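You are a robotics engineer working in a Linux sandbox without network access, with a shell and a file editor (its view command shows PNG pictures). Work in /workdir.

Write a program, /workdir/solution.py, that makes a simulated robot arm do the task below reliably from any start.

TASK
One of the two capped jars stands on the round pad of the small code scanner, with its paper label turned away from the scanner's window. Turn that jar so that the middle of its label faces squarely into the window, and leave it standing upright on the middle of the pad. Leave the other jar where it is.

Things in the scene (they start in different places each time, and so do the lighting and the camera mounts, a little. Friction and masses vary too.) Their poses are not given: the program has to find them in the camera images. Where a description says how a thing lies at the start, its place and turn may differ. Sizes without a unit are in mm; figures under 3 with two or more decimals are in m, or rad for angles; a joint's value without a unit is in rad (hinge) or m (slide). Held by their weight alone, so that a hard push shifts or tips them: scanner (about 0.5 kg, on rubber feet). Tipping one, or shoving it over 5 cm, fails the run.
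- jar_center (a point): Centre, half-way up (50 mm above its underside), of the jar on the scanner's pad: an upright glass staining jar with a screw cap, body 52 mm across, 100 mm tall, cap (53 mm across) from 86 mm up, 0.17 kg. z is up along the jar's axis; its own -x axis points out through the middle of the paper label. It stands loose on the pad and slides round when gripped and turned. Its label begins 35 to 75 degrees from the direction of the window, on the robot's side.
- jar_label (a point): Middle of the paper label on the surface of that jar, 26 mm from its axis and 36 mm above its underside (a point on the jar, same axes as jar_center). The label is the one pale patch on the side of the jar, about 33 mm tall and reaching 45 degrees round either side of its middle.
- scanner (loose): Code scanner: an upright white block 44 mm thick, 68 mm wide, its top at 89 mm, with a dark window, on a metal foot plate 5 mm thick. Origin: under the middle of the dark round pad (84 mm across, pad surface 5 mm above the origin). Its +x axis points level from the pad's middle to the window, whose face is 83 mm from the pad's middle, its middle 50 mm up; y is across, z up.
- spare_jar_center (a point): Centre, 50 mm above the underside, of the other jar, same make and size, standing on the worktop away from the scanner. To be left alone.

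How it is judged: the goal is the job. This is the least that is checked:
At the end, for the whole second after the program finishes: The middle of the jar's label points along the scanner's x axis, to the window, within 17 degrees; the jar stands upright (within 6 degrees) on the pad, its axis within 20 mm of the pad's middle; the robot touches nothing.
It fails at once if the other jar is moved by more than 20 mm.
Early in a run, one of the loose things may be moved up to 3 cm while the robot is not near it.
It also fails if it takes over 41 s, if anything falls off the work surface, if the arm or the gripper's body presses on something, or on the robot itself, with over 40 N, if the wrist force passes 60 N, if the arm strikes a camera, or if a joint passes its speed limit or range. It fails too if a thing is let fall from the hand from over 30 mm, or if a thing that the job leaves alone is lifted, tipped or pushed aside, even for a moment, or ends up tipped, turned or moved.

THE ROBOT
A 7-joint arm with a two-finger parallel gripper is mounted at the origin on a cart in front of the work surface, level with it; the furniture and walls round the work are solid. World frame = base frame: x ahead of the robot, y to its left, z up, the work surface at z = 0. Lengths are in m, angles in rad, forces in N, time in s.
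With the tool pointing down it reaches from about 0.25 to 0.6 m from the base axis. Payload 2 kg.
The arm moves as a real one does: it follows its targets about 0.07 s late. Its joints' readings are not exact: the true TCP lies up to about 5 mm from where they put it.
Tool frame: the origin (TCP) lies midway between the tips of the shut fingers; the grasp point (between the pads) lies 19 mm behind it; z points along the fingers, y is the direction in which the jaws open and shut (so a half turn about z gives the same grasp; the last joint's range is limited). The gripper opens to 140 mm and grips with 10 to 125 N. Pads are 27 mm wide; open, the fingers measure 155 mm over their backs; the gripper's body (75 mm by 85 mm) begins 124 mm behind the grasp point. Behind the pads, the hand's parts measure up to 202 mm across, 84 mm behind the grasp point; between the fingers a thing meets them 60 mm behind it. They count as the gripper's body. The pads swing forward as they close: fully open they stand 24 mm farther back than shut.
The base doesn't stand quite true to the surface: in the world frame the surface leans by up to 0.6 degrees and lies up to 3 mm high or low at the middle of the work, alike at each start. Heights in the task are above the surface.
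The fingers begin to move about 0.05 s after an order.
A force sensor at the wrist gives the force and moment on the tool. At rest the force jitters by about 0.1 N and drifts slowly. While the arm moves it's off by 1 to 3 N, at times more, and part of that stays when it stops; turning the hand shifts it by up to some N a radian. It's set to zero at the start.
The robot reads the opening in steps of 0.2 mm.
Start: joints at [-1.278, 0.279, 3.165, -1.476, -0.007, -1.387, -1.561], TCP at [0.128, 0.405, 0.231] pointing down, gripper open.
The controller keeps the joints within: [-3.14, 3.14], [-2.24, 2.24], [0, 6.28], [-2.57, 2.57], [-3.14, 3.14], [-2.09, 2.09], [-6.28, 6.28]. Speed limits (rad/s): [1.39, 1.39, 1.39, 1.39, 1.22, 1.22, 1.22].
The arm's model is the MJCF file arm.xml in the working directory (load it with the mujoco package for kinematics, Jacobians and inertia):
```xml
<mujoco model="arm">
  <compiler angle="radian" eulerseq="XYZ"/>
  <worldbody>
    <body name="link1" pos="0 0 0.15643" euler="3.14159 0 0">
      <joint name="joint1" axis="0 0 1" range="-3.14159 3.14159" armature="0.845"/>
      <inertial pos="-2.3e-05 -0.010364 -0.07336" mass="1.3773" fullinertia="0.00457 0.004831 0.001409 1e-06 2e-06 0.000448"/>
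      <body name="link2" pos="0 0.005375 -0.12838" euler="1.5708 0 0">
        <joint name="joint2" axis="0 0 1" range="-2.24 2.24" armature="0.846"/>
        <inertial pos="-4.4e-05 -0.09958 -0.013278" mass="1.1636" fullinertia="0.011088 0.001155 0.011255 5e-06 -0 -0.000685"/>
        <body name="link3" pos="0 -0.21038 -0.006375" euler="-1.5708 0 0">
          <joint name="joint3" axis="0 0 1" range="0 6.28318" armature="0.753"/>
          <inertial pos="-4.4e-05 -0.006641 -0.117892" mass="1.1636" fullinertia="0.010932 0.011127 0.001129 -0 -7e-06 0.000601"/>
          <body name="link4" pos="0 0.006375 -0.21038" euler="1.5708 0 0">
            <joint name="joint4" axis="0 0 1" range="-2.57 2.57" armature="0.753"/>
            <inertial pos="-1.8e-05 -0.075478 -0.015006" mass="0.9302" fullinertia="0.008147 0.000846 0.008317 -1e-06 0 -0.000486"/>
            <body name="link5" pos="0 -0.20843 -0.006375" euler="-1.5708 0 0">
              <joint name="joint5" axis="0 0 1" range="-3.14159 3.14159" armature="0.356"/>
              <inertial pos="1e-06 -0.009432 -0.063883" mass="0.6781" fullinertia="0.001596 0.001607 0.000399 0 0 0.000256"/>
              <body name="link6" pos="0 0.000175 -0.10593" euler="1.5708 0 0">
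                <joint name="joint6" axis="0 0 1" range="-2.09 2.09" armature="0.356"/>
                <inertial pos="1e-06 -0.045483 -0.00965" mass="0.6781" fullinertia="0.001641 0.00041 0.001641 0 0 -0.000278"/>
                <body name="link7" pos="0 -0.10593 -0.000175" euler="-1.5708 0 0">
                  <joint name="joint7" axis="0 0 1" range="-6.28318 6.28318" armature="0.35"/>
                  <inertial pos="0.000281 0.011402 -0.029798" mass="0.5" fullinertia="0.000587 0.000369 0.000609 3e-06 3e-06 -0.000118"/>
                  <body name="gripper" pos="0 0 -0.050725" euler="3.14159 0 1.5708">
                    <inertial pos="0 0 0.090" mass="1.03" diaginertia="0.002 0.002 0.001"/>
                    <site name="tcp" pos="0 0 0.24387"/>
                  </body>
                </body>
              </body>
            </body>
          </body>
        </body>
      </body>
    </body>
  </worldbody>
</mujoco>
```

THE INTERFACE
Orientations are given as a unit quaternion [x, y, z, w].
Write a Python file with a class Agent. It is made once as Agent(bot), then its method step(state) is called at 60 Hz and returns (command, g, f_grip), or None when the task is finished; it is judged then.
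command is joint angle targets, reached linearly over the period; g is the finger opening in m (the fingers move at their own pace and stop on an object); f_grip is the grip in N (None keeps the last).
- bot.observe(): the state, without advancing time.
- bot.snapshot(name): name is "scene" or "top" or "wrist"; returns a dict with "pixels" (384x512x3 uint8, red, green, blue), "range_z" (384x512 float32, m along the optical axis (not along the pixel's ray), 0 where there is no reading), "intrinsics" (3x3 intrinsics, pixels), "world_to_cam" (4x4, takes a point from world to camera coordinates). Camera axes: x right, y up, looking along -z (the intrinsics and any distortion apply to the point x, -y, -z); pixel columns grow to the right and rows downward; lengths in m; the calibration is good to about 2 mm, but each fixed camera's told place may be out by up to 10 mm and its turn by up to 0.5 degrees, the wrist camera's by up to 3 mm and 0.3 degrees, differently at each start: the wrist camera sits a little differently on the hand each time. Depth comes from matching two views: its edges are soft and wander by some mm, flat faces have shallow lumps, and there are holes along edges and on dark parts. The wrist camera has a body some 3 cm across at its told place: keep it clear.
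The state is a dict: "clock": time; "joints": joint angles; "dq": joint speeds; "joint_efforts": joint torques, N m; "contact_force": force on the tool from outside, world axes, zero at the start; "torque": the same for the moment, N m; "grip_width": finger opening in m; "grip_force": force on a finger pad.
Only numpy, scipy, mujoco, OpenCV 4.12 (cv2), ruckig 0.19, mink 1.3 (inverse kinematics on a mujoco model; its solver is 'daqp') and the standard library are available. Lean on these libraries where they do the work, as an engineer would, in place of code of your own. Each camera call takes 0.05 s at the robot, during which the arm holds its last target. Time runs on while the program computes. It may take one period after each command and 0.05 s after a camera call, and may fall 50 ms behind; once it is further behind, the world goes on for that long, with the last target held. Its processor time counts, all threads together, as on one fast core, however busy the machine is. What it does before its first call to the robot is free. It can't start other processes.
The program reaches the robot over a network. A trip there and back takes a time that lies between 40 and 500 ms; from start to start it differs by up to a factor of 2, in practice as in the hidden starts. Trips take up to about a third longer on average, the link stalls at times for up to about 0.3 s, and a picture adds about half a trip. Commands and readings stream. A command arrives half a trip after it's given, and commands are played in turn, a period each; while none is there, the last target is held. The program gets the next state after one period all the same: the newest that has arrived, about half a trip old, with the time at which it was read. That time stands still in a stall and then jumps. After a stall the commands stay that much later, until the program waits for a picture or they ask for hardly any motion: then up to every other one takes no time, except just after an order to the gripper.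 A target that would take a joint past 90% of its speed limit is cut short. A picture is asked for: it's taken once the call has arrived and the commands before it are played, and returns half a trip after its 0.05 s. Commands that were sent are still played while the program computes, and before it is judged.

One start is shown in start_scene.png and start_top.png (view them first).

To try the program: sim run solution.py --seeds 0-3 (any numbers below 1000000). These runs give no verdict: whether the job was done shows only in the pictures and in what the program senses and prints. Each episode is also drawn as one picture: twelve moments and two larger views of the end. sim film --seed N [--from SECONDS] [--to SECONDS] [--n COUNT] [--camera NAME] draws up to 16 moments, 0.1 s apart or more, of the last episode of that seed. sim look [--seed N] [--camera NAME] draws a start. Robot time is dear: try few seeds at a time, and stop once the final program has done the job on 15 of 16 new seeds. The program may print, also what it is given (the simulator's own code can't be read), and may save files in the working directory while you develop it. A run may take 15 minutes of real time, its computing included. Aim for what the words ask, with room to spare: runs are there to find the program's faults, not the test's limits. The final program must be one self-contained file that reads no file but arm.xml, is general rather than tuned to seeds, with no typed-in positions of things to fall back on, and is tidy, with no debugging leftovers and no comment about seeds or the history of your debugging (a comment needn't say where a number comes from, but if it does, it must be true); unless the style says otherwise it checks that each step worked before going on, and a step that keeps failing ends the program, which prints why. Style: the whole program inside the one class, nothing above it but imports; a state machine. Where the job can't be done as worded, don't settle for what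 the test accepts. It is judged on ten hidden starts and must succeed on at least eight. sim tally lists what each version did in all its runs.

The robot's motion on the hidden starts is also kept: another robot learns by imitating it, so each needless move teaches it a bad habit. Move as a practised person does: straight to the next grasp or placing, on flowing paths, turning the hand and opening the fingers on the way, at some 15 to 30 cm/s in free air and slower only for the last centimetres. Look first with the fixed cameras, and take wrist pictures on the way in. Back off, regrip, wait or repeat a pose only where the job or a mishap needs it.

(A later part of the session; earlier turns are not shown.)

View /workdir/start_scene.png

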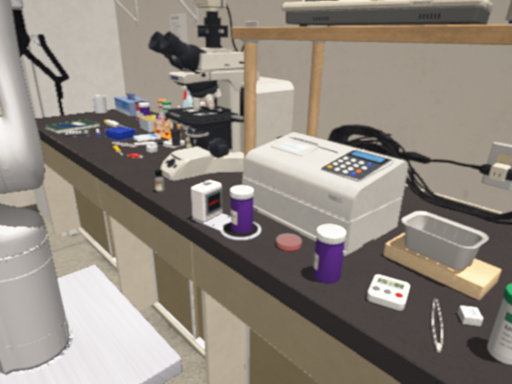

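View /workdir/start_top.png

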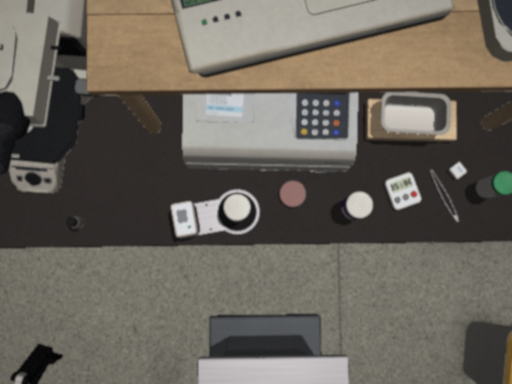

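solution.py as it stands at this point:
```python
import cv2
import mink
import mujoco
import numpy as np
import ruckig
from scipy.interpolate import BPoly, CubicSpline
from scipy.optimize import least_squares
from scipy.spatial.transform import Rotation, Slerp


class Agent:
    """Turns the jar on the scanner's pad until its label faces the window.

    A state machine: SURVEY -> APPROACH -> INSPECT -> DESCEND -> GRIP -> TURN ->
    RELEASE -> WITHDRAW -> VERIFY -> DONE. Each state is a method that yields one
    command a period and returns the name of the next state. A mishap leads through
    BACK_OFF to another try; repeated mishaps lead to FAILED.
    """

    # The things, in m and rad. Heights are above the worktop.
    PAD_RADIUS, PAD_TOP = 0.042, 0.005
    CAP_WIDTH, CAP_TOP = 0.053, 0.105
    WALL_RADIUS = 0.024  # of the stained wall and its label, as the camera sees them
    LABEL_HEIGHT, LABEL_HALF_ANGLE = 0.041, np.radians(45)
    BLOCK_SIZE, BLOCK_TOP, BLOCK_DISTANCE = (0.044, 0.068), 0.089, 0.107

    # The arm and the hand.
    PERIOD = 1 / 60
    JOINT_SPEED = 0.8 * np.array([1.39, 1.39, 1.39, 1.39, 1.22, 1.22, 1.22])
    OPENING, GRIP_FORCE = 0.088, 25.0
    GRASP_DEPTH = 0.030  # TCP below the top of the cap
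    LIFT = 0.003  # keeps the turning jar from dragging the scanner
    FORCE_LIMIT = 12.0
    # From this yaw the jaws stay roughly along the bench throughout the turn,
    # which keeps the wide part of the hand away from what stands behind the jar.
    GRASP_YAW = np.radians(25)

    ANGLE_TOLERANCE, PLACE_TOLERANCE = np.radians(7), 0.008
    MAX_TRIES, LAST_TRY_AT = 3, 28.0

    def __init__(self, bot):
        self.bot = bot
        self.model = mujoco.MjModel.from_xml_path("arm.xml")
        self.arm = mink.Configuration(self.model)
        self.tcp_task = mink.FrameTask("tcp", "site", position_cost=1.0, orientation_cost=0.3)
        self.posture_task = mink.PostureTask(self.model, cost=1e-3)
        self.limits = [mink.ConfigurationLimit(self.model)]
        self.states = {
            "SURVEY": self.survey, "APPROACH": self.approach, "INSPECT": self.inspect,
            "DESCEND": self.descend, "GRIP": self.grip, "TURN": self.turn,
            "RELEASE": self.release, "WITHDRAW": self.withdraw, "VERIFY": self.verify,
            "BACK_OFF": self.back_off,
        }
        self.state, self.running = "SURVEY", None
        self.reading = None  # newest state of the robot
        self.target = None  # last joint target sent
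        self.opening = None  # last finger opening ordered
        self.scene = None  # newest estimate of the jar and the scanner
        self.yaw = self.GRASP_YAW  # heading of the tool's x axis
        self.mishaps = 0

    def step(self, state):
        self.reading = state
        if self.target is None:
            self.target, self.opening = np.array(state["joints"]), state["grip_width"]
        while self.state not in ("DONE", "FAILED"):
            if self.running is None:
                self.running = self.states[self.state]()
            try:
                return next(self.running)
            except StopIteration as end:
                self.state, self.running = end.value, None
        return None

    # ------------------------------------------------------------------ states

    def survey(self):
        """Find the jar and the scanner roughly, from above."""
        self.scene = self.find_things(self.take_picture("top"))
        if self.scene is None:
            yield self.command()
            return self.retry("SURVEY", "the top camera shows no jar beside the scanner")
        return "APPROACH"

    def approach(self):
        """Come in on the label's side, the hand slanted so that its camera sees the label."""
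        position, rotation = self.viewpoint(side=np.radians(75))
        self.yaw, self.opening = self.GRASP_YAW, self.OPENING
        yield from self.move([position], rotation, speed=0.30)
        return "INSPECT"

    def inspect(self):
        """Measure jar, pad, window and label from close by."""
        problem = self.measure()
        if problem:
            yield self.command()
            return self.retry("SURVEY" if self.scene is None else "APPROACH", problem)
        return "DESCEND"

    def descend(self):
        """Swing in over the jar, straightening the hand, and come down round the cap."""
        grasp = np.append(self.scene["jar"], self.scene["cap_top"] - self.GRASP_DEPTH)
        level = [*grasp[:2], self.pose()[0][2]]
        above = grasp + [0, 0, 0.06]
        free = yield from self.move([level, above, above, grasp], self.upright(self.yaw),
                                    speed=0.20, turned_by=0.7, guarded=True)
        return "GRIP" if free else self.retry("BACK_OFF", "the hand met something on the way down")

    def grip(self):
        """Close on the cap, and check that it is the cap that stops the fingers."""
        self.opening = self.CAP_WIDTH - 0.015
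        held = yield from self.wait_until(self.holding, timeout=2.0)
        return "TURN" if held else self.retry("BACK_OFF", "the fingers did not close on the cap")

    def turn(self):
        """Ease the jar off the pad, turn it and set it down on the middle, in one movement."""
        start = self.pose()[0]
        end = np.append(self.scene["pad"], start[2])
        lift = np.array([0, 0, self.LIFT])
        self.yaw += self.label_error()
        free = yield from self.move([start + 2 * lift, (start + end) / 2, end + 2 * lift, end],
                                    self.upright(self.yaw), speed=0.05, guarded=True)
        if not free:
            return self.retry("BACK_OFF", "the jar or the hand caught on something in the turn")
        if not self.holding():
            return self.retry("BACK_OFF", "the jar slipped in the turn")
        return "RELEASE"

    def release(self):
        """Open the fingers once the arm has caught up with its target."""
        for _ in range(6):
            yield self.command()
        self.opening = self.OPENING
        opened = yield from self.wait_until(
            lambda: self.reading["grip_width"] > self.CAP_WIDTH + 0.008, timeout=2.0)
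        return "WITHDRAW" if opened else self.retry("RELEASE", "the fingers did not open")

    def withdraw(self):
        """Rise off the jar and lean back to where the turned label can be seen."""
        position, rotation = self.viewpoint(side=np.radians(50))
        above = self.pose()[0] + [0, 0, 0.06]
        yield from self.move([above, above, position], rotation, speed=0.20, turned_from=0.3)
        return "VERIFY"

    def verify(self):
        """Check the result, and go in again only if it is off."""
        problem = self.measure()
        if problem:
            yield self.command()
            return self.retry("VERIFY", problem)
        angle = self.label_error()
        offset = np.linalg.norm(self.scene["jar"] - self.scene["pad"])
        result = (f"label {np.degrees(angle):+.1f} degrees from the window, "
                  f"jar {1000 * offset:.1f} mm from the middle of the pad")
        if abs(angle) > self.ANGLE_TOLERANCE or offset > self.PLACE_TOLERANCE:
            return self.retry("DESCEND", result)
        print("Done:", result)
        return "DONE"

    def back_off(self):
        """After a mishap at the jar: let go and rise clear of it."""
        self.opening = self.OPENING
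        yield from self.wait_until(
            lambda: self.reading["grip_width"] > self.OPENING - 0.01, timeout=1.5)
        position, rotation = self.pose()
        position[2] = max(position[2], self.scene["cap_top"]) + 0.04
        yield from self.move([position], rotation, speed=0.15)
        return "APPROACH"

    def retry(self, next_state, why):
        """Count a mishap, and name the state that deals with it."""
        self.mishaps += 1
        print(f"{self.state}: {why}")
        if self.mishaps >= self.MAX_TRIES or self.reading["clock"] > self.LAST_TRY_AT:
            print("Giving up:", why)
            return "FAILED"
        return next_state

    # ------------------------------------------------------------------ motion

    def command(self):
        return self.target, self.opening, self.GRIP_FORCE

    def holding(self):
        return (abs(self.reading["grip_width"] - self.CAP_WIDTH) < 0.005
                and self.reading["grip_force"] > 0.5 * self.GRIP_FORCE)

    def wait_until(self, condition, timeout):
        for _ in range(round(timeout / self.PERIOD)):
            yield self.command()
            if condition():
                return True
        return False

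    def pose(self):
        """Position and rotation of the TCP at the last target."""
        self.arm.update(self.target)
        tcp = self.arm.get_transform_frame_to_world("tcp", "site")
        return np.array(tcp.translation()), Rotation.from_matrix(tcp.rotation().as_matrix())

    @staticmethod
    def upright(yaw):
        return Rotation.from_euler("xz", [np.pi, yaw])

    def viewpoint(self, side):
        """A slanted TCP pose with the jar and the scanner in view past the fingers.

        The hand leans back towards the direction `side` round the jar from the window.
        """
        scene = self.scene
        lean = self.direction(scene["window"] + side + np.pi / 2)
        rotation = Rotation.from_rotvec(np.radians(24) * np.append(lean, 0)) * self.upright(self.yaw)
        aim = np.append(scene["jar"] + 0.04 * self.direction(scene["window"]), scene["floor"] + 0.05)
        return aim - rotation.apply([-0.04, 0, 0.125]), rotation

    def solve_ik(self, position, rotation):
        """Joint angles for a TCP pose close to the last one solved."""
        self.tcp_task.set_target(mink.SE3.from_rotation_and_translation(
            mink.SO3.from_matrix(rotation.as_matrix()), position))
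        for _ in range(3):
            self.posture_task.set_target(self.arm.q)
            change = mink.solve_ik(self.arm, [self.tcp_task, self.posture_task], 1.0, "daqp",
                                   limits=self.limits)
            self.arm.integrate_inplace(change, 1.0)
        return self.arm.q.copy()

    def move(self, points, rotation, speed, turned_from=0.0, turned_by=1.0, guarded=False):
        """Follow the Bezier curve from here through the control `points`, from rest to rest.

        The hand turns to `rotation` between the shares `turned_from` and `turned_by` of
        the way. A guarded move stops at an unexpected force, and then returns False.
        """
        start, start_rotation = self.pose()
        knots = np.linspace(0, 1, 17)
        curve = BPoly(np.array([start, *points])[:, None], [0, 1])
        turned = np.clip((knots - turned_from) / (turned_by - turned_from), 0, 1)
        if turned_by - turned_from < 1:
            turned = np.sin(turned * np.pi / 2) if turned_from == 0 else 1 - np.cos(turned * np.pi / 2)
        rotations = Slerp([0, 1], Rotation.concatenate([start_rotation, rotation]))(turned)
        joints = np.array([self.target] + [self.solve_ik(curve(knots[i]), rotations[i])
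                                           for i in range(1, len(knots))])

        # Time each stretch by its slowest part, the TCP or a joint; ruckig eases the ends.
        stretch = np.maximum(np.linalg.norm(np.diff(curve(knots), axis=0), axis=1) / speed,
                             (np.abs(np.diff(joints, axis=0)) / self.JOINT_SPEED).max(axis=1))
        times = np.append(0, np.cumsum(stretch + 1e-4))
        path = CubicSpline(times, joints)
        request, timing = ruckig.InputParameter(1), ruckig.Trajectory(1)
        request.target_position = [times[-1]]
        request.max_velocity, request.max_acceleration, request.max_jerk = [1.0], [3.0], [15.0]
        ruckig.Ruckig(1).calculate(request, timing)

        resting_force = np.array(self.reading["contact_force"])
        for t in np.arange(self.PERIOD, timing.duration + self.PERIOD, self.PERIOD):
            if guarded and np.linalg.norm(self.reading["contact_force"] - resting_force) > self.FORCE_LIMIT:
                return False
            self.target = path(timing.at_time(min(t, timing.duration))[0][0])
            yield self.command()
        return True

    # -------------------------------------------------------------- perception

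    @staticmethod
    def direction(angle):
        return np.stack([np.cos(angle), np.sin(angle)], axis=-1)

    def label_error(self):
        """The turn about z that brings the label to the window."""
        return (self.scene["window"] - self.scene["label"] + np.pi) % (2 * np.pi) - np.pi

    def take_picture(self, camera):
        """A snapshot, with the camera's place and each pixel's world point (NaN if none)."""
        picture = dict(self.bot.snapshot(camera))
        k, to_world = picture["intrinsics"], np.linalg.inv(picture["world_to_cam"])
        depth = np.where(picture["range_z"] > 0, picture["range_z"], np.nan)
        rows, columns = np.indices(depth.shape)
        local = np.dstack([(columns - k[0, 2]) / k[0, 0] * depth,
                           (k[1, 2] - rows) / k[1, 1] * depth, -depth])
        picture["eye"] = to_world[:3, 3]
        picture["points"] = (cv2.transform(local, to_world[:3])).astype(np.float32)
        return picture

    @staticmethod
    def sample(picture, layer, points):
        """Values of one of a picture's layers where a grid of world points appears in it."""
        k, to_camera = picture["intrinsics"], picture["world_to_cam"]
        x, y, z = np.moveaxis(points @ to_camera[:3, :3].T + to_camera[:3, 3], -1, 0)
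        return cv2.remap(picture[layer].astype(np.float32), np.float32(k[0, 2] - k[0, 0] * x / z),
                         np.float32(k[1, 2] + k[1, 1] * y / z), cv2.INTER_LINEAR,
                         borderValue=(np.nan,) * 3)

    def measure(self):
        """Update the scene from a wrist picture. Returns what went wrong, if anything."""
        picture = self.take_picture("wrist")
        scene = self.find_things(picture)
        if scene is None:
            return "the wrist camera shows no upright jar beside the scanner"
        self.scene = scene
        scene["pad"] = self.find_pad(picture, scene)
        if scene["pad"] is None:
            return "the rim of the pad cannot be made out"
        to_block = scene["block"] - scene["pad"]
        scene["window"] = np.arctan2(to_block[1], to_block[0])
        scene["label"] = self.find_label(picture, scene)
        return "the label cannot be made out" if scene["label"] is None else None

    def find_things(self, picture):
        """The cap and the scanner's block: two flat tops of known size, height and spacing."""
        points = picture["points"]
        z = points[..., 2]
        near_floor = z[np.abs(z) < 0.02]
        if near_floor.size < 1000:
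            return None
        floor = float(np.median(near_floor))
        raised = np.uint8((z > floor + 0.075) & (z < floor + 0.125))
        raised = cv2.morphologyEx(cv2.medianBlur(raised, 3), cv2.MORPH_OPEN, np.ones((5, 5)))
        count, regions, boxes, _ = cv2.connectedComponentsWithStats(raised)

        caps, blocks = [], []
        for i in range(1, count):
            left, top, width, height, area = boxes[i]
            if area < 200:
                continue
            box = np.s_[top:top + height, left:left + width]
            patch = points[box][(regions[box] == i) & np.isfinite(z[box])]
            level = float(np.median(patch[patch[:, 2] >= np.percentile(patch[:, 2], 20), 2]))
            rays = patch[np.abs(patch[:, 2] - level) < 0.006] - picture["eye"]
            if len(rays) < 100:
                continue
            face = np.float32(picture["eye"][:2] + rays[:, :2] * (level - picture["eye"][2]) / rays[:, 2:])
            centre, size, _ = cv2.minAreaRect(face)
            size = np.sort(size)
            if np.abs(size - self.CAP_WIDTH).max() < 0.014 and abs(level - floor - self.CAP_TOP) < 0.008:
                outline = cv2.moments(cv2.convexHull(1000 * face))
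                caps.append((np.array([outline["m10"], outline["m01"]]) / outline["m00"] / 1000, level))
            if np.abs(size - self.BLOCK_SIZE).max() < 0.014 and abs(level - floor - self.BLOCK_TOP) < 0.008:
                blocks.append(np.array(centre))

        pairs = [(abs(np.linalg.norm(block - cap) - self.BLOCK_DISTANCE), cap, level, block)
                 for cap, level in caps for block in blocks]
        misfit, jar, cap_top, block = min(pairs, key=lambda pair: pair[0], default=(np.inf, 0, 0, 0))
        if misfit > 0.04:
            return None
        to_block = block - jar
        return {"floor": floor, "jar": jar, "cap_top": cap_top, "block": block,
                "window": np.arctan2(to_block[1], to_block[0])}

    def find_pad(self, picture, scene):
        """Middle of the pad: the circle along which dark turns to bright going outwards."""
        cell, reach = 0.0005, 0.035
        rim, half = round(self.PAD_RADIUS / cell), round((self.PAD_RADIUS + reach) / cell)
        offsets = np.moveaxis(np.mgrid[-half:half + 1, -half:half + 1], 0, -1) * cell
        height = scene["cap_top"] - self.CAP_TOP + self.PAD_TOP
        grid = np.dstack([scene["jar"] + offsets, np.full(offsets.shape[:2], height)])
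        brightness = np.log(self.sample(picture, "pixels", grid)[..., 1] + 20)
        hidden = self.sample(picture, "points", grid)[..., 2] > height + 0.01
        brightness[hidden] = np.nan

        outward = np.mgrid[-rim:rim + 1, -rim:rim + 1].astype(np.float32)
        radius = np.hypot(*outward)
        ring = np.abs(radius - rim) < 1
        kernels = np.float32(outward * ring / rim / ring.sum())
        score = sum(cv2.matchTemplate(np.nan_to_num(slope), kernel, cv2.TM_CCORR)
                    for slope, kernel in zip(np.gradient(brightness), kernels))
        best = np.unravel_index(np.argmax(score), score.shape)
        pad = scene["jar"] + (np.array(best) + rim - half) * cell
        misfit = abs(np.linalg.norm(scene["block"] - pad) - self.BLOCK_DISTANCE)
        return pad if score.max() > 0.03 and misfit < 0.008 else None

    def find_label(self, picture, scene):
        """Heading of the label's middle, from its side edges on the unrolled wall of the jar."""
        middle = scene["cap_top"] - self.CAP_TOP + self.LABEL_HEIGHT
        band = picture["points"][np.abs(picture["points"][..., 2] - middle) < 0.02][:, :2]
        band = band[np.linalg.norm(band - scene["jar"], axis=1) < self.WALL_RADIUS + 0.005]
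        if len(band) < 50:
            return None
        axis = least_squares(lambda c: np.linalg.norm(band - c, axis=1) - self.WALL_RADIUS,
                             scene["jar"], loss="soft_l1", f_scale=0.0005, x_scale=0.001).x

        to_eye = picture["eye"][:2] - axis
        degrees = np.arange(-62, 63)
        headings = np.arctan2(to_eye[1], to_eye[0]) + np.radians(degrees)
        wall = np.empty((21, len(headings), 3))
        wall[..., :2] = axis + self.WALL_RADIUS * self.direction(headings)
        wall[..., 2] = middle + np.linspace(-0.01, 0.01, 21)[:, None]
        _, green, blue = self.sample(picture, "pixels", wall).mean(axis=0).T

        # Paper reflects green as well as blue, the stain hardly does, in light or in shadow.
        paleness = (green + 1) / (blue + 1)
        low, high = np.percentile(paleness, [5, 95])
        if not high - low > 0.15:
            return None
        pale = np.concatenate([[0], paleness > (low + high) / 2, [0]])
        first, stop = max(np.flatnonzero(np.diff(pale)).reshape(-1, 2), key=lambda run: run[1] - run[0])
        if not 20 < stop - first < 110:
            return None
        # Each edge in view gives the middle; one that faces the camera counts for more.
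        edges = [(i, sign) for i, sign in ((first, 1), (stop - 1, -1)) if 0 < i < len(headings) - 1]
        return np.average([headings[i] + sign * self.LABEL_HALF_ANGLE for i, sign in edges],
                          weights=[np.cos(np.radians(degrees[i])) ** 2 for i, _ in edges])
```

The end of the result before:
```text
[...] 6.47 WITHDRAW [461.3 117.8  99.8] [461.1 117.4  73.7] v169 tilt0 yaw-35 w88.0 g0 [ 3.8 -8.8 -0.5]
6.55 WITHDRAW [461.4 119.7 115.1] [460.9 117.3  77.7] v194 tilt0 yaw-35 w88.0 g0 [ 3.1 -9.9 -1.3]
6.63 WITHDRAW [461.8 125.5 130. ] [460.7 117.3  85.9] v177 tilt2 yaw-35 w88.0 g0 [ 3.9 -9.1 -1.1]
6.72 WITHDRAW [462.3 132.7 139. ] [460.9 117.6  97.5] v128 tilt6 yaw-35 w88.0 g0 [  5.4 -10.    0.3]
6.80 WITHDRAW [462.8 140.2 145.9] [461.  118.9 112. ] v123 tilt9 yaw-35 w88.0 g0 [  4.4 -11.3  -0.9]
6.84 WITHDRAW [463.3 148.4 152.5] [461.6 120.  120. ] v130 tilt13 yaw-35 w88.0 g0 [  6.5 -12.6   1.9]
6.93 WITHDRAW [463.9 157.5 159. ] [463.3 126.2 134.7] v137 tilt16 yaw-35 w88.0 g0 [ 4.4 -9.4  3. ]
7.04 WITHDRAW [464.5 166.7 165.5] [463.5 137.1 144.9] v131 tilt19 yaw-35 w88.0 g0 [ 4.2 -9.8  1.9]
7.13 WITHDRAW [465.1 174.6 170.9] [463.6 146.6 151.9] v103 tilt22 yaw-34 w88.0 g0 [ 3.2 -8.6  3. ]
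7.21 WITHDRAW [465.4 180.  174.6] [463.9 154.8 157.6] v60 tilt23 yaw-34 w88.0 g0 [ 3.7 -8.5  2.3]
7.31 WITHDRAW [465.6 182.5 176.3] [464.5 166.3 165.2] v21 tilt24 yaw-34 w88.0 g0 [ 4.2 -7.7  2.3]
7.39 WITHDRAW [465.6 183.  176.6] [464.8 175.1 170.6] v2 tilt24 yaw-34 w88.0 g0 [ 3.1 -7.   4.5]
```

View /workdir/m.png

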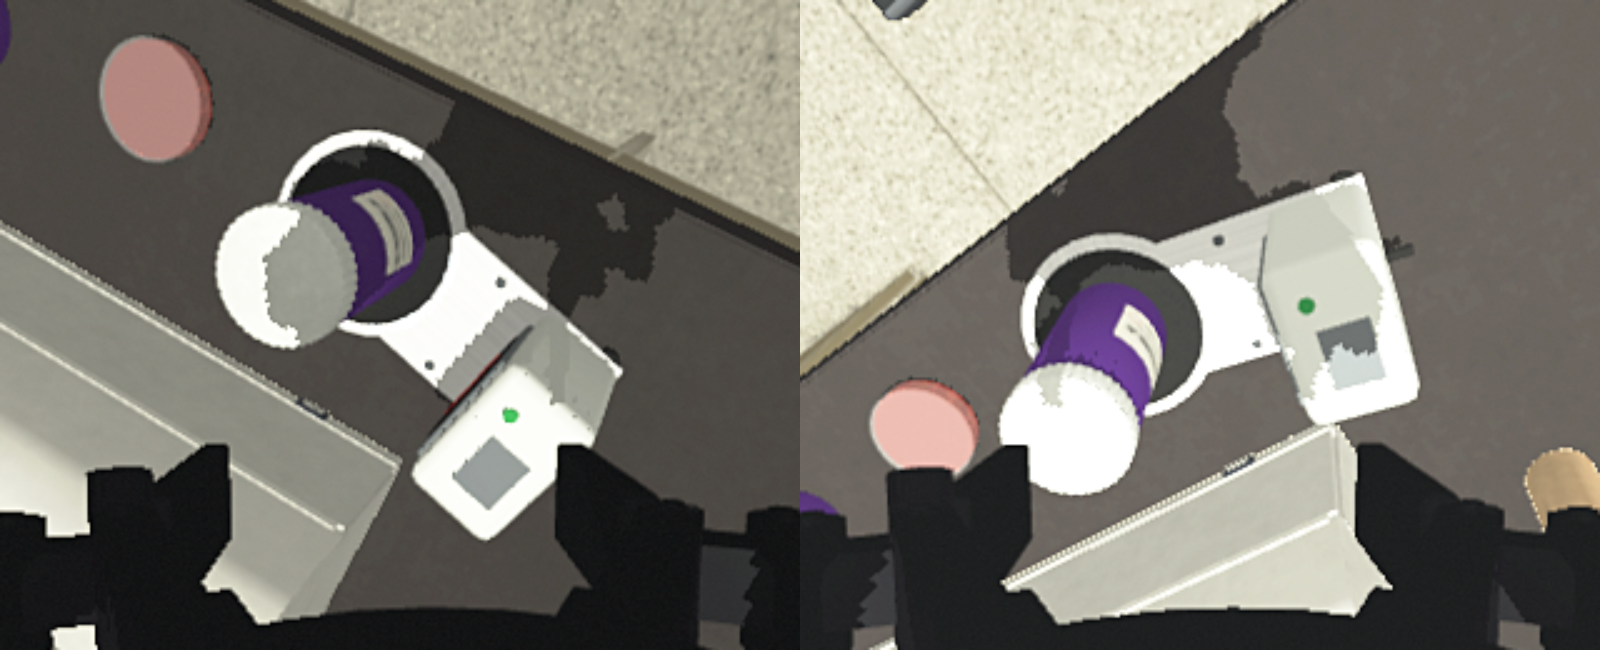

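```bash
cd /workdir; cat > fg.py <<'E'
import pickle,numpy as np,cv2,sys
rows=[]
for n in sys.argv[1:]:
    L,P=pickle.load(open(f'data/r{n}.pkl','rb'));p=P[1][1]
    c=p['pixels'][180:270,150:360,::-1];z=p['range_z'][180:270,150:360]
    h=cv2.applyColorMap(np.clip((z-.15)/.15*255,0,255).astype('u1'),cv2.COLORMAP_TURBO);h[z==0]=0
    im=cv2.resize(np.hstack([(255*(c/255)**.5).astype('u1'),h]),None,fx=4,fy=4,interpolation=0)
    for u in(189,321): cv2.line(im,((u-150)*4,0),((u-150)*4,400),(0,0,255))
    cv2.line(im,(0,72),(1680,72),(0,0,255))
    rows.append(im)
cv2.imwrite('m.png',np.vstack(rows))
E
python fg.py 1402 1408 1407 1409
```

View /workdir/m.png

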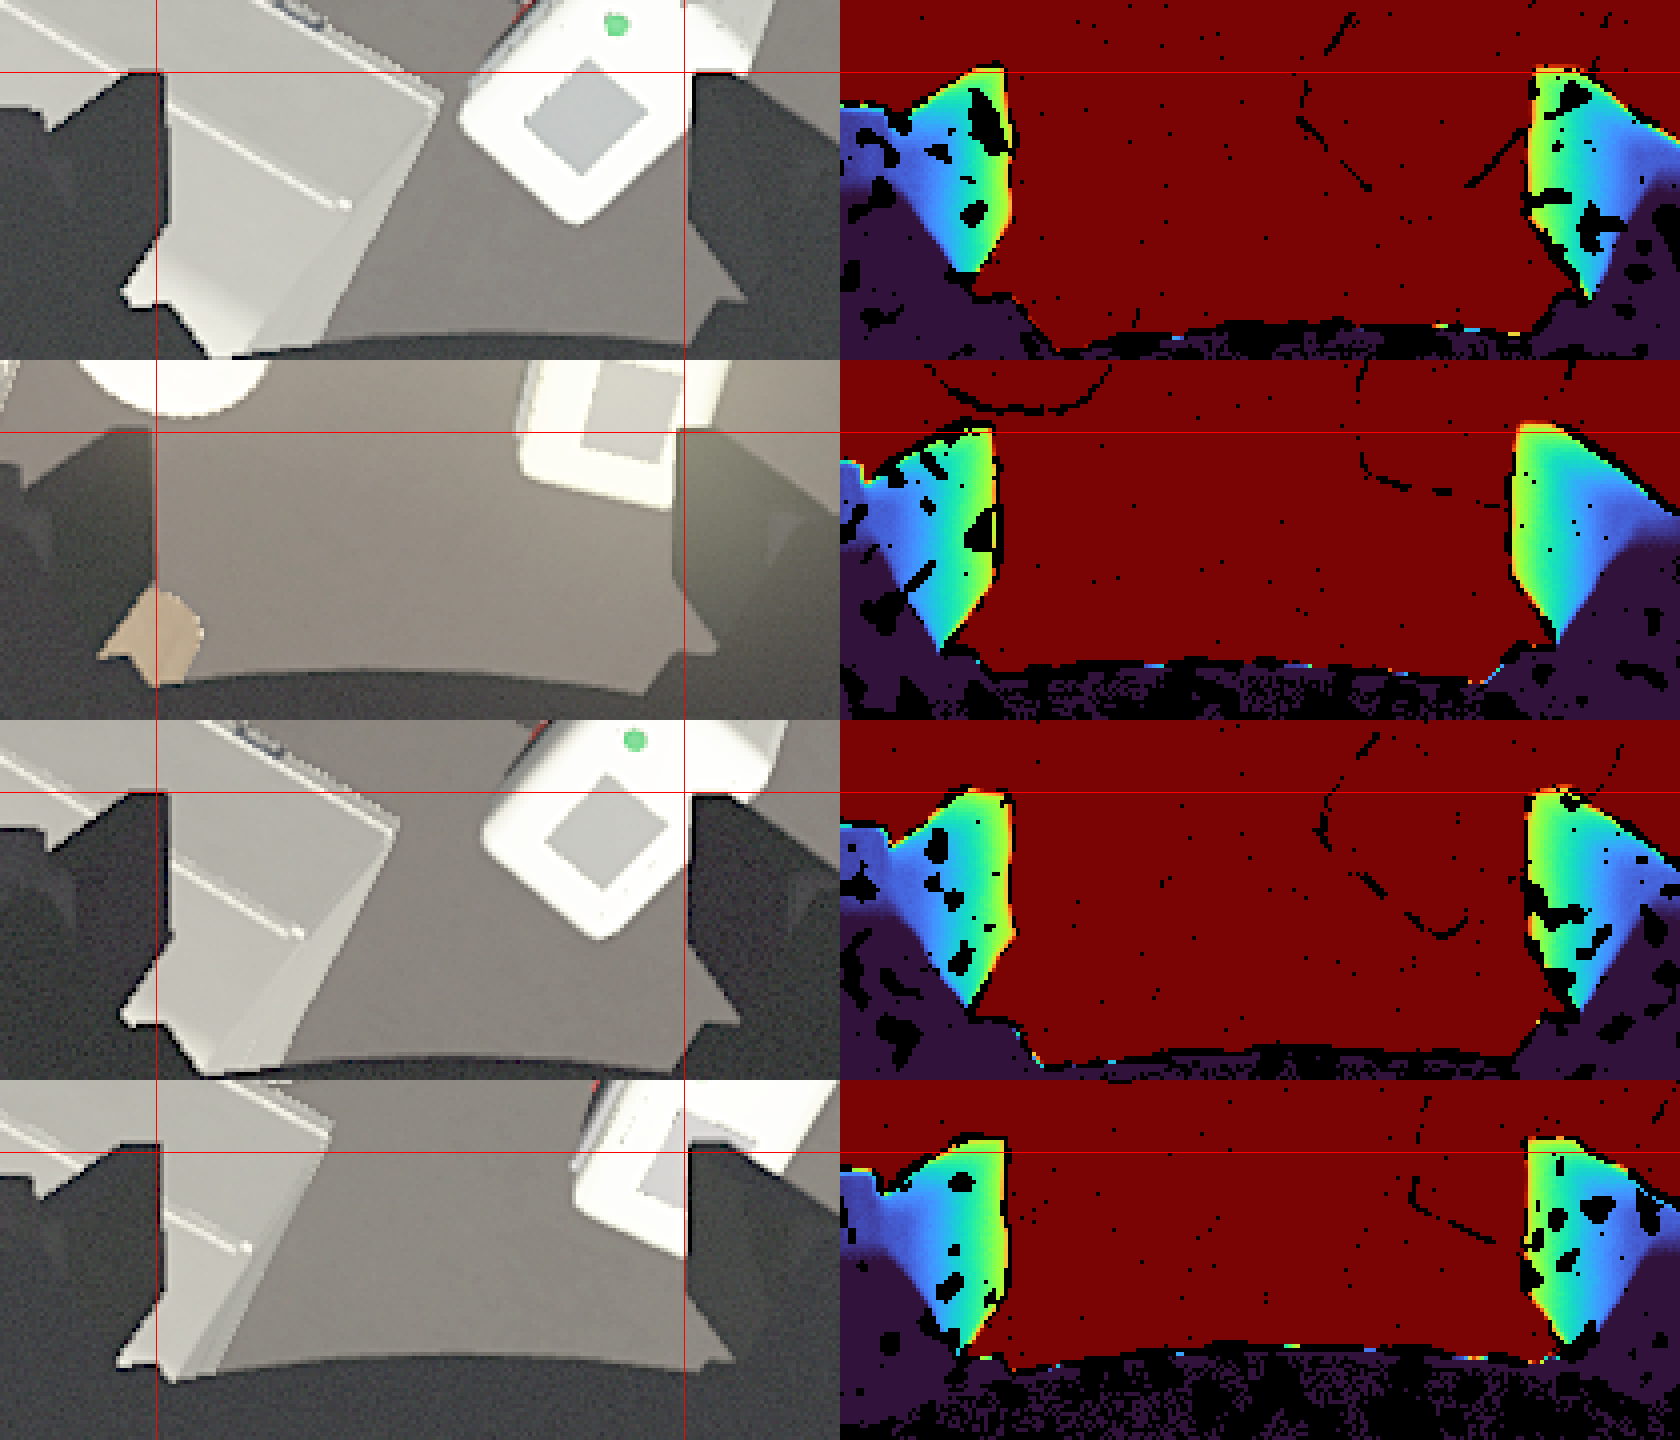

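```bash
cd /workdir; sed -i 's/rotation.apply(\[-0.04, 0, 0.125\])/rotation.apply([-0.055, 0, 0.125])/; s/FORCE_LIMIT = 12.0/FORCE_LIMIT = 20.0/' solution.py
cat > wrap2.txt <<'E'
B2=Agent
class Agent(B2):
    def hold(s):
        for i in range(30): yield s.command()
        s.take_picture('wrist')
    def grip(s):
        yield from s.hold(); r=yield from super().grip(); yield from s.hold(); return r
    def release(s):
        yield from s.hold(); r=yield from super().release(); yield from s.hold(); return r
E
cat solution.py wrap.txt wrap2.txt > dev2.py; sim run dev2.py --seeds 0-2 | grep -E 'seed|DESC|DONE|Done|pkl'
```

```text
seed 0: ran (12.26 s)
    2.08 DESCEND w88.0 g0.0 [ 4.6 -3.2  0.8] {'floor': -3.4, 'jar': [456.6, 123.8], 'cap_top': 101.8, 'block': [486.3, 223.2], 'window': 76.8, 'pad': [461.6, 117.8], 'label': 138.4}
    Done: label +1.2 degrees from the window, jar 4.5 mm from the middle of the pad
    10.55 DONE w88.0 g0.0 [ 4.6 -8.1  3.1] {'floor': -4.1, 'jar': [458.9, 119.1], 'cap_top': 102.7, 'block': [487.3, 222.2], 'window': 76.2, 'pad': [460.9, 115.1], 'label': 75.0}
    data/r1549.pkl
seed 1: ran (11.37 s)
    1.81 DESCEND w88.0 g0.0 [-3.9  0.1  0.2] {'floor': -3.9, 'jar': [455.9, 233.1], 'cap_top': 101.3, 'block': [428.3, 337.2], 'window': 105.9, 'pad': [457.9, 233.1], 'label': 152.5}
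    Done: label +1.1 degrees from the window, jar 1.1 mm from the middle of the pad
    9.76 DONE w88.0 g0.0 [-7.2  1.9 -0.2] {'floor': -4.0, 'jar': [457.2, 232.5], 'cap_top': 101.4, 'block': [427.5, 337.0], 'window': 105.5, 'pad': [456.7, 231.5], 'label': 104.4}
    data/r1545.pkl
seed 2: ran (11.36 s)
    2.07 DESCEND w88.0 g0.0 [ 0.2 -1.5 -0.6] {'floor': -4.6, 'jar': [446.4, 136.1], 'cap_top': 100.5, 'block': [470.7, 237.7], 'window': 78.9, 'pad': [449.9, 131.6], 'label': 112.7}
    Done: label +1.8 degrees from the window, jar 5.0 mm from the middle of the pad
    9.73 DONE w88.0 g0.0 [-1.6 -0.2  0.2] {'floor': -4.6, 'jar': [448.2, 134.5], 'cap_top': 100.7, 'block': [472.0, 238.1], 'window': 79.1, 'pad': [451.2, 130.5], 'label': 77.2}
    data/r1546.pkl
seed 0 drawn, picture: /workdir/pics/film_15_0.png
seed 1 drawn, picture: /workdir/pics/film_15_1.png
seed 2 drawn, picture: /workdir/pics/film_15_2.png
```

```bash
cd /workdir; cat > gr.py <<'E'
import pickle,numpy as np,cv2,sys
from solution import Agent
class B:
    def snapshot(s,n): return s.s
b=B();A=Agent(b);rows=[]
for n in sys.argv[1:]:
    L,P=pickle.load(open(f'data/r{n}.pkl','rb'));b.s=P[1][1];A.measure();s=A.scene;r=[]
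    for st,p in P[1:]:
        b.s=p;p=A.take_picture('w');q=p['points']
        pad=A.find_pad(p,s)
        k=(abs(q[...,2]-s['cap_top'])<.004)&(np.linalg.norm(q[...,:2]-s['jar'],axis=-1)<.04)
        print(st,'pad',None if pad is None else (pad*1e3).round(1),'cap',(q[k].mean(0)*1e3).round(1))
        a,c=np.mgrid[.06:-.06:300j,.06:-.06:300j]
        im=np.nan_to_num(A.sample(p,'pixels',np.stack([s['jar'][0]+a,s['jar'][1]+c,0*a+s['cap_top']],-1))).astype('u1')[...,::-1].copy()
        cv2.circle(im,(150,150),66,(0,0,255));r.append(im)
    rows.append(np.hstack(r));print()
cv2.imwrite('m.png',np.vstack(rows))
E
python gr.py 1549 1545 1546
```

View /workdir/m.png

```text
INSPECT pad [461.6 117.8] cap [456.2 123.7 101.8]
GRIP pad [463.6 117.8] cap [459.5 120.8 101.8]
GRIP pad [463.6 117.8] cap [457.8 124.3 102.4]
RELEASE pad [463.1 113.8] cap [462.5 117.7 102.4]
RELEASE pad [463.1 114.3] cap [461.2 116.3 102. ]
VERIFY pad [461.1 114.8] cap [458.5 119.6 102.6]

INSPECT pad [457.9 233.1] cap [455.5 233.  101.3]
GRIP pad [459.4 233.6] cap [458.2 231.5 100.4]
GRIP pad [459.4 233.6] cap [458.4 231.5 100.5]
RELEASE pad [457.4 231.6] cap [458.4 230.  100.7]
RELEASE pad [457.4 231.6] cap [458.6 231.3 100.5]
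VERIFY pad [456.4 231.6] cap [456.8 232.6 101.3]

INSPECT pad [449.9 131.6] cap [445.9 136.1 100.4]
GRIP pad [452.4 131.6] cap [449.4 132.7 100.6]
GRIP pad [452.4 131.6] cap [447.5 136.6 101.1]
RELEASE pad [452.9 129.6] cap [450.7 131.4 101.1]
RELEASE pad [452.9 129.6] cap [450.5 130.6 100.7]
VERIFY pad [451.4 130.6] cap [447.9 134.5 100.6]
```

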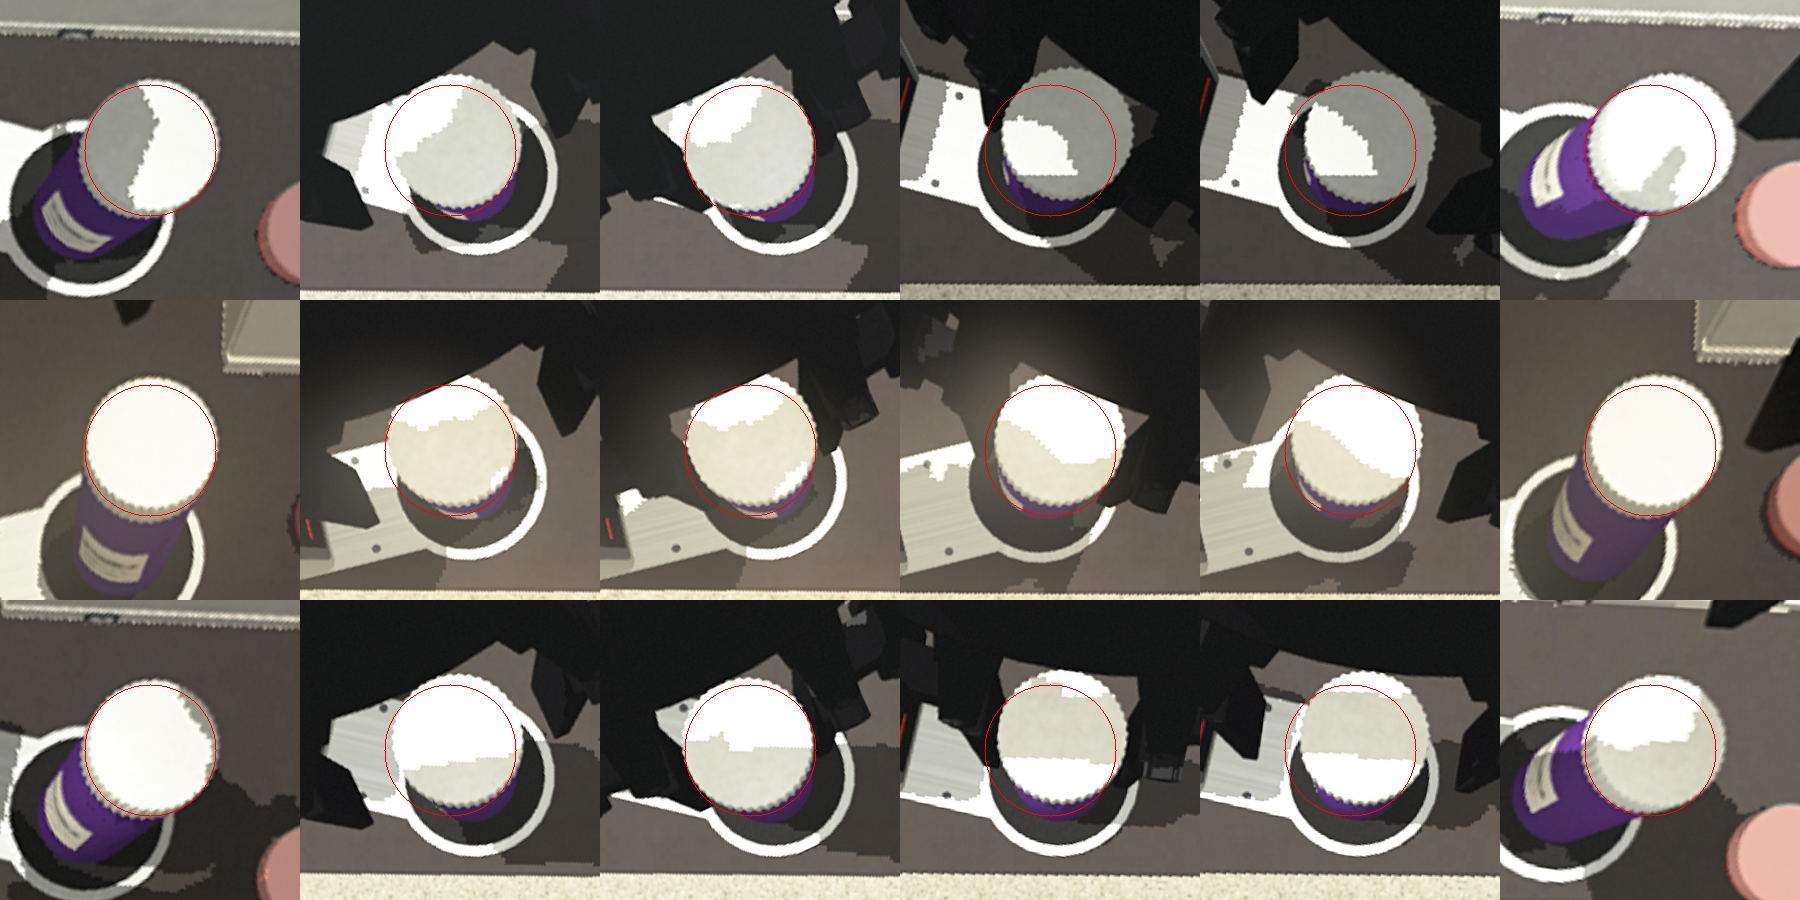

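```bash
cd /workdir; cat > cp.py <<'E'
import pickle,numpy as np,cv2,sys
from scipy.optimize import least_squares as ls
from solution import Agent
np.set_printoptions(precision=1,suppress=True)
class B:
    def snapshot(s,n): return s.s
b=B();A=Agent(b);rows=[]
for n in sys.argv[1:]:
    L,P=pickle.load(open(f'data/r{n}.pkl','rb'));r=[]
    for st,p in (P[1],P[-1]):
        b.s=p;A.measure();s=A.scene;p=A.take_picture('w');q=p['points'];e=p['eye'][:2]-s['jar'];e/=np.linalg.norm(e);M=np.array([e,[-e[1],e[0]]])*1e3
        near=np.linalg.norm(q[...,:2]-s['jar'],axis=-1)<.035
        print(st,end=' ')
        for tol in(.001,.002,.003):
            f=q[near&(abs(q[...,2]-s['cap_top'])<tol)][:,:2];m=cv2.moments(cv2.convexHull(f*1000));c=np.array([m['m10'],m['m01']])/m['m00']/1e3
            print(M@(c-s['jar']),'r%.1f'%np.sqrt(m['m00']/np.pi),end=' ')
            if tol==.002: cc=c
        f=q[near&(abs(q[...,2]-.04)<.02)][:,:2].astype(float)
        x=ls(lambda c:np.linalg.norm(f-c[:2],axis=1)-c[2],[*s['jar'],.025],loss='soft_l1',f_scale=.0005).x
        print('wall',M@(x[:2]-s['jar']),'%.1f'%(x[2]*1e3))
        a,c=np.mgrid[.04:-.04:400j,.04:-.04:400j]
        im=np.nan_to_num(A.sample(p,'pixels',np.stack([cc[0]+a,cc[1]+c,0*a+s['cap_top']],-1))).astype('u1')[...,::-1].copy()
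        cv2.circle(im,(200,200),132,(0,0,255));r.append(im)
    rows.append(np.vstack(r))
cv2.imwrite('m.png',np.hstack(rows))
E
python cp.py 1549 1545 1546 1409
```

View /workdir/m.png

```text
INSPECT [-1.2  0.1] r24.7 [-1.4  0. ] r25.1 [-1.6 -0. ] r25.4 wall [-2.2 -0. ] 25.8
VERIFY [-1.2  0. ] r24.8 [-1.7 -0.1] r25.2 [-2.1 -0.2] r25.6 wall [-3.1 -0.4] 26.4
INSPECT [-1.3  0.1] r24.5 [-1.5 -0. ] r25.0 [-1.9  0. ] r25.4 wall [-2.4  0.5] 25.9
VERIFY [-1.4  0.1] r24.7 [-1.4 -0. ] r25.1 [-1.6 -0. ] r25.3 wall [-2.9  0.6] 26.2
INSPECT [-1.1  0.1] r24.7 [-1.5 -0.1] r25.1 [-1.6 -0.1] r25.3 wall [-3.8 -0.1] 27.4
VERIFY [-1.4  0. ] r24.7 [-1.7  0. ] r25.1 [-2.2 -0. ] r25.5 wall [-2.9  0.2] 26.0
INSPECT [-1.5  0.1] r24.5 [-1.4  0. ] r24.8 [-1.6 -0.1] r25.0 wall [-2.3  0.5] 25.7
VERIFY [-1.7  0.2] r24.9 [-1.9  0.2] r25.2 [-2.9  0.5] r25.9 wall [-2.6  0.4] 25.6
```

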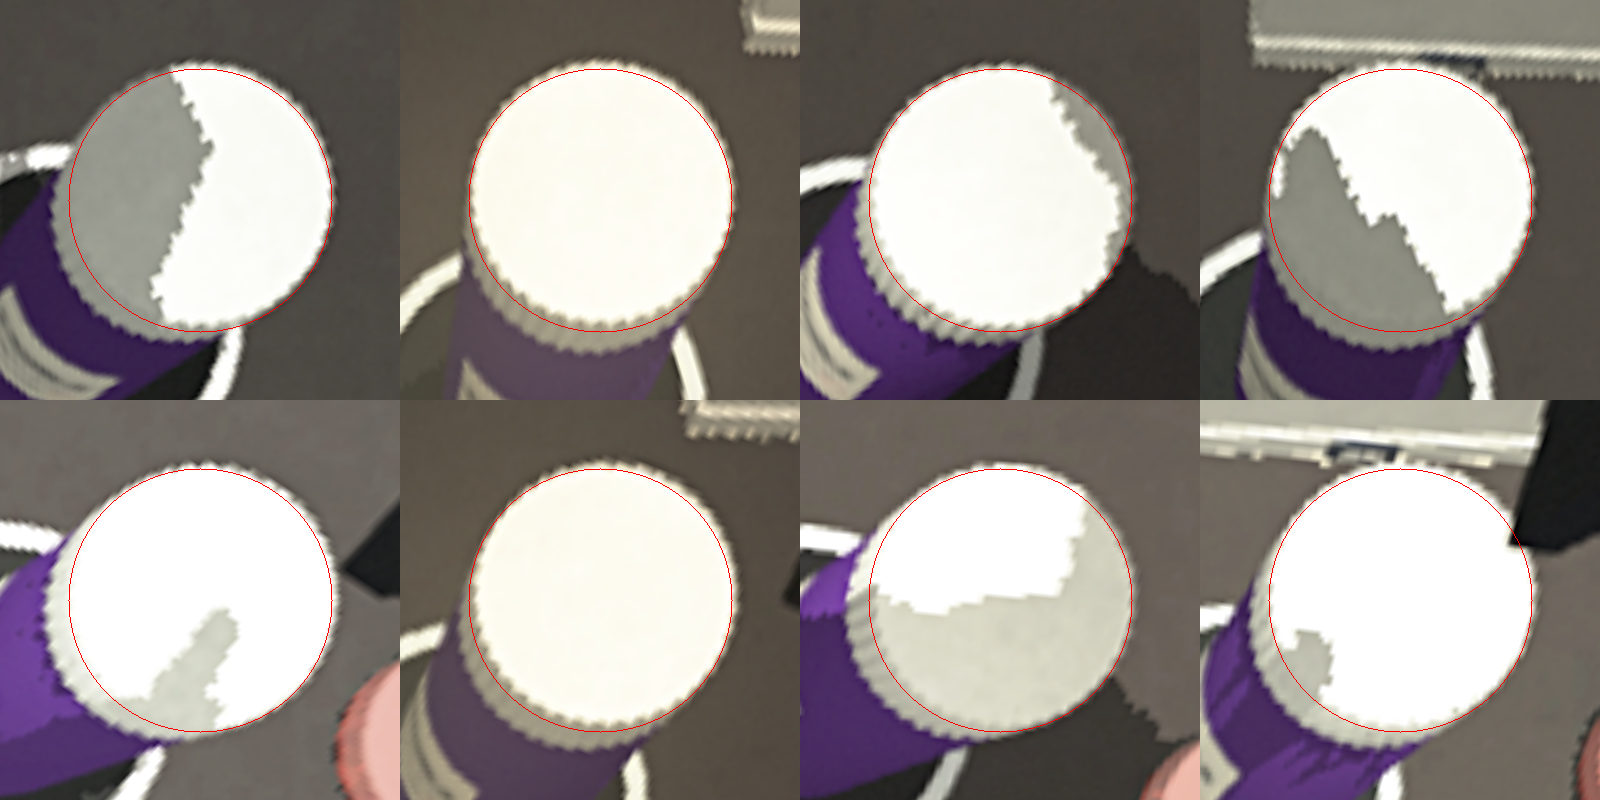

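```bash
cd /workdir; python - <<'E'
s=open('solution.py').read()
old=s[s.index('            rays = patch['):s.index('            centre, size, _ =')]
s=s.replace(old,'''            face = patch[np.abs(patch[:, 2] - level) < 0.004, :2]
            if len(face) < 100:
                continue
''')
open('solution.py','w').write(s)
E
cat > wrap3.txt <<'E'
B2=Agent
class Agent(B2):
    def inspect(s):
        for side in (115,95,75,55,35):
            p,r=s.viewpoint(np.radians(side)); yield from s.move([p],r,.3)
            for i in range(10): yield s.command()
            s.take_picture('wrist')
        return 'DONE'
E
cat solution.py wrap.txt wrap3.txt > dev2.py; sim run dev2.py --seeds 0-1 | grep -E 'seed|pkl' | tee o.txt
cat > cal.py <<'E'
import pickle,numpy as np,cv2,sys
from scipy.optimize import least_squares as ls
from solution import Agent
np.set_printoptions(precision=1,suppress=True)
class B:
    def snapshot(s,n): return s.s
b=B();A=Agent(b)
for n in sys.argv[1:]:
  L,P=pickle.load(open(n,'rb'))
  for R in (.024,.025,.026):
    print(n,R)
    for st,p in P[1:]:
        b.s=p;pr=A.measure();s=A.scene;p=A.take_picture('w');q=p['points']
        f=q[(np.linalg.norm(q[...,:2]-s['jar'],axis=-1)<.032)&(abs(q[...,2]-.037)<.02)][:,:2].astype(float)
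        x=ls(lambda c:np.linalg.norm(f-c[:2],axis=1)-.026,s['jar'],loss='soft_l1',f_scale=.0005).x
        out=[]
        for ax in (x,s['jar']):
            e=p['eye'][:2]-ax;v=np.arctan2(e[1],e[0])
            z,a=np.mgrid[-.008:.008:17j,-62:62:249j];W=np.dstack([ax+R*A.direction(np.radians(a)+v),z+s['cap_top']-.064])
            _,g,bl=A.sample(p,'pixels',W).mean(0).T;pl=g/bl;m=pl>np.mean(np.percentile(pl,[5,95]))
            out.append(a[0][np.flatnonzero(np.diff(m))]+np.degrees(v)%360)
        print('  view %.0f'%(np.degrees(v)%360),out,'win %.1f'%np.degrees(s['window']),(x-s['jar'])*1e3,(s['jar']-s['pad'])*1e3,pr)
E
python cal.py $(grep pkl o.txt)
```

```text
seed 0: ran (9.94 s)
    data/r1675.pkl
seed 1: ran (9.86 s)
    data/r1674.pkl
seed 0 drawn, picture: /workdir/pics/film_17_0.png
seed 1 drawn, picture: /workdir/pics/film_17_1.png
data/r1675.pkl 0.024
  view 172 [array([180.]), array([181.3])] win 75.7 [ 0.1 -0.8] [-4.   4.5] None
  view 150 [array([183.1]), array([184.2])] win 75.4 [-0.  -0.4] [-3.  5.] None
  view 131 [array([ 92.1, 188.6]), array([ 93.7, 189.7])] win 75.6 [ 0.1 -0.5] [-3.5  4.5] None
  view 114 [array([95.1]), array([96.2])] win 75.6 [-0.1 -0.7] [-3.5  5.5] None
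  view 97 [array([96.1]), array([97.2])] win 75.6 [-0.4 -1.4] [-2.5  6. ] None
data/r1675.pkl 0.025
  view 172 [array([179.5]), array([181.3])] win 75.7 [ 0.1 -0.8] [-4.   4.5] None
  view 150 [array([ 91.1, 181.6]), array([ 93.2, 182.2])] win 75.4 [-0.  -0.4] [-3.  5.] None
  view 131 [array([ 94.6, 184.1]), array([ 95.7, 185.2])] win 75.6 [ 0.1 -0.5] [-3.5  4.5] None
  view 114 [array([96.1]), array([97.2])] win 75.6 [-0.1 -0.7] [-3.5  5.5] None
  view 97 [array([96.1]), array([97.2])] win 75.6 [-0.4 -1.4] [-2.5  6. ] None
data/r1675.pkl 0.026
  view 172 [array([179.]), array([180.8])] win 75.7 [ 0.1 -0.8] [-4.   4.5] None
  view 150 [array([ 96.6, 180.1]), array([ 98.2, 180.7])] win 75.4 [-0.  -0.4] [-3.  5.] None
  view 131 [array([ 96.6, 180.6]), array([ 97.7, 181.7])] win 75.6 [ 0.1 -0.5] [-3.5  4.5] None
  view 114 [array([96.6]), array([97.7])] win 75.6 [-0.1 -0.7] [-3.5  5.5] None
  view 97 [array([96.1]), array([97.2])] win 75.6 [-0.4 -1.4] [-2.5  6. ] None
data/r1674.pkl 0.024
  view 199 [array([195.1]), array([196.3])] win 104.6 [-0.1 -0.5] [ 0.5 -1.5] None
  view 179 [array([196.7]), array([198.4])] win 104.8 [ 0.3 -0.7] [ 0. -1.] None
  view 162 [array([104.9, 199.9]), array([107., 201.])] win 104.6 [ 0.1 -0.5] [ 0.5 -1. ] None
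  view 146 [array([110.3, 204.8]), array([110.3, 204.3])] win 104.6 [ 0.5 -0.3] [ 0.  -0.5] None
  view 131 [array([111.9]), array([113.6])] win 104.2 [ 0.1 -1.1] [0.5 0.5] None
data/r1674.pkl 0.025
  view 199 [array([195.1]), array([196.3])] win 104.6 [-0.1 -0.5] [ 0.5 -1.5] None
  view 179 [array([196.2]), array([197.9])] win 104.8 [ 0.3 -0.7] [ 0. -1.] None
  view 162 [array([108.9, 197.9]), array([111., 199.])] win 104.6 [ 0.1 -0.5] [ 0.5 -1. ] None
  view 146 [array([112.3, 200.3]), array([112.3, 199.8])] win 104.6 [ 0.5 -0.3] [ 0.  -0.5] None
  view 131 [array([112.4]), array([114.1])] win 104.2 [ 0.1 -1.1] [0.5 0.5] None
data/r1674.pkl 0.026
  view 199 [array([195.6]), array([196.3])] win 104.6 [-0.1 -0.5] [ 0.5 -1.5] None
  view 179 [array([195.2]), array([196.9])] win 104.8 [ 0.3 -0.7] [ 0. -1.] None
  view 162 [array([112.4, 195.9]), array([114.5, 197. ])] win 104.6 [ 0.1 -0.5] [ 0.5 -1. ] None
  view 146 [array([113.8, 197.3]), array([113.8, 196.8])] win 104.6 [ 0.5 -0.3] [ 0.  -0.5] None
  view 131 [array([113.4]), array([115.1])] win 104.2 [ 0.1 -1.1] [0.5 0.5] None
```

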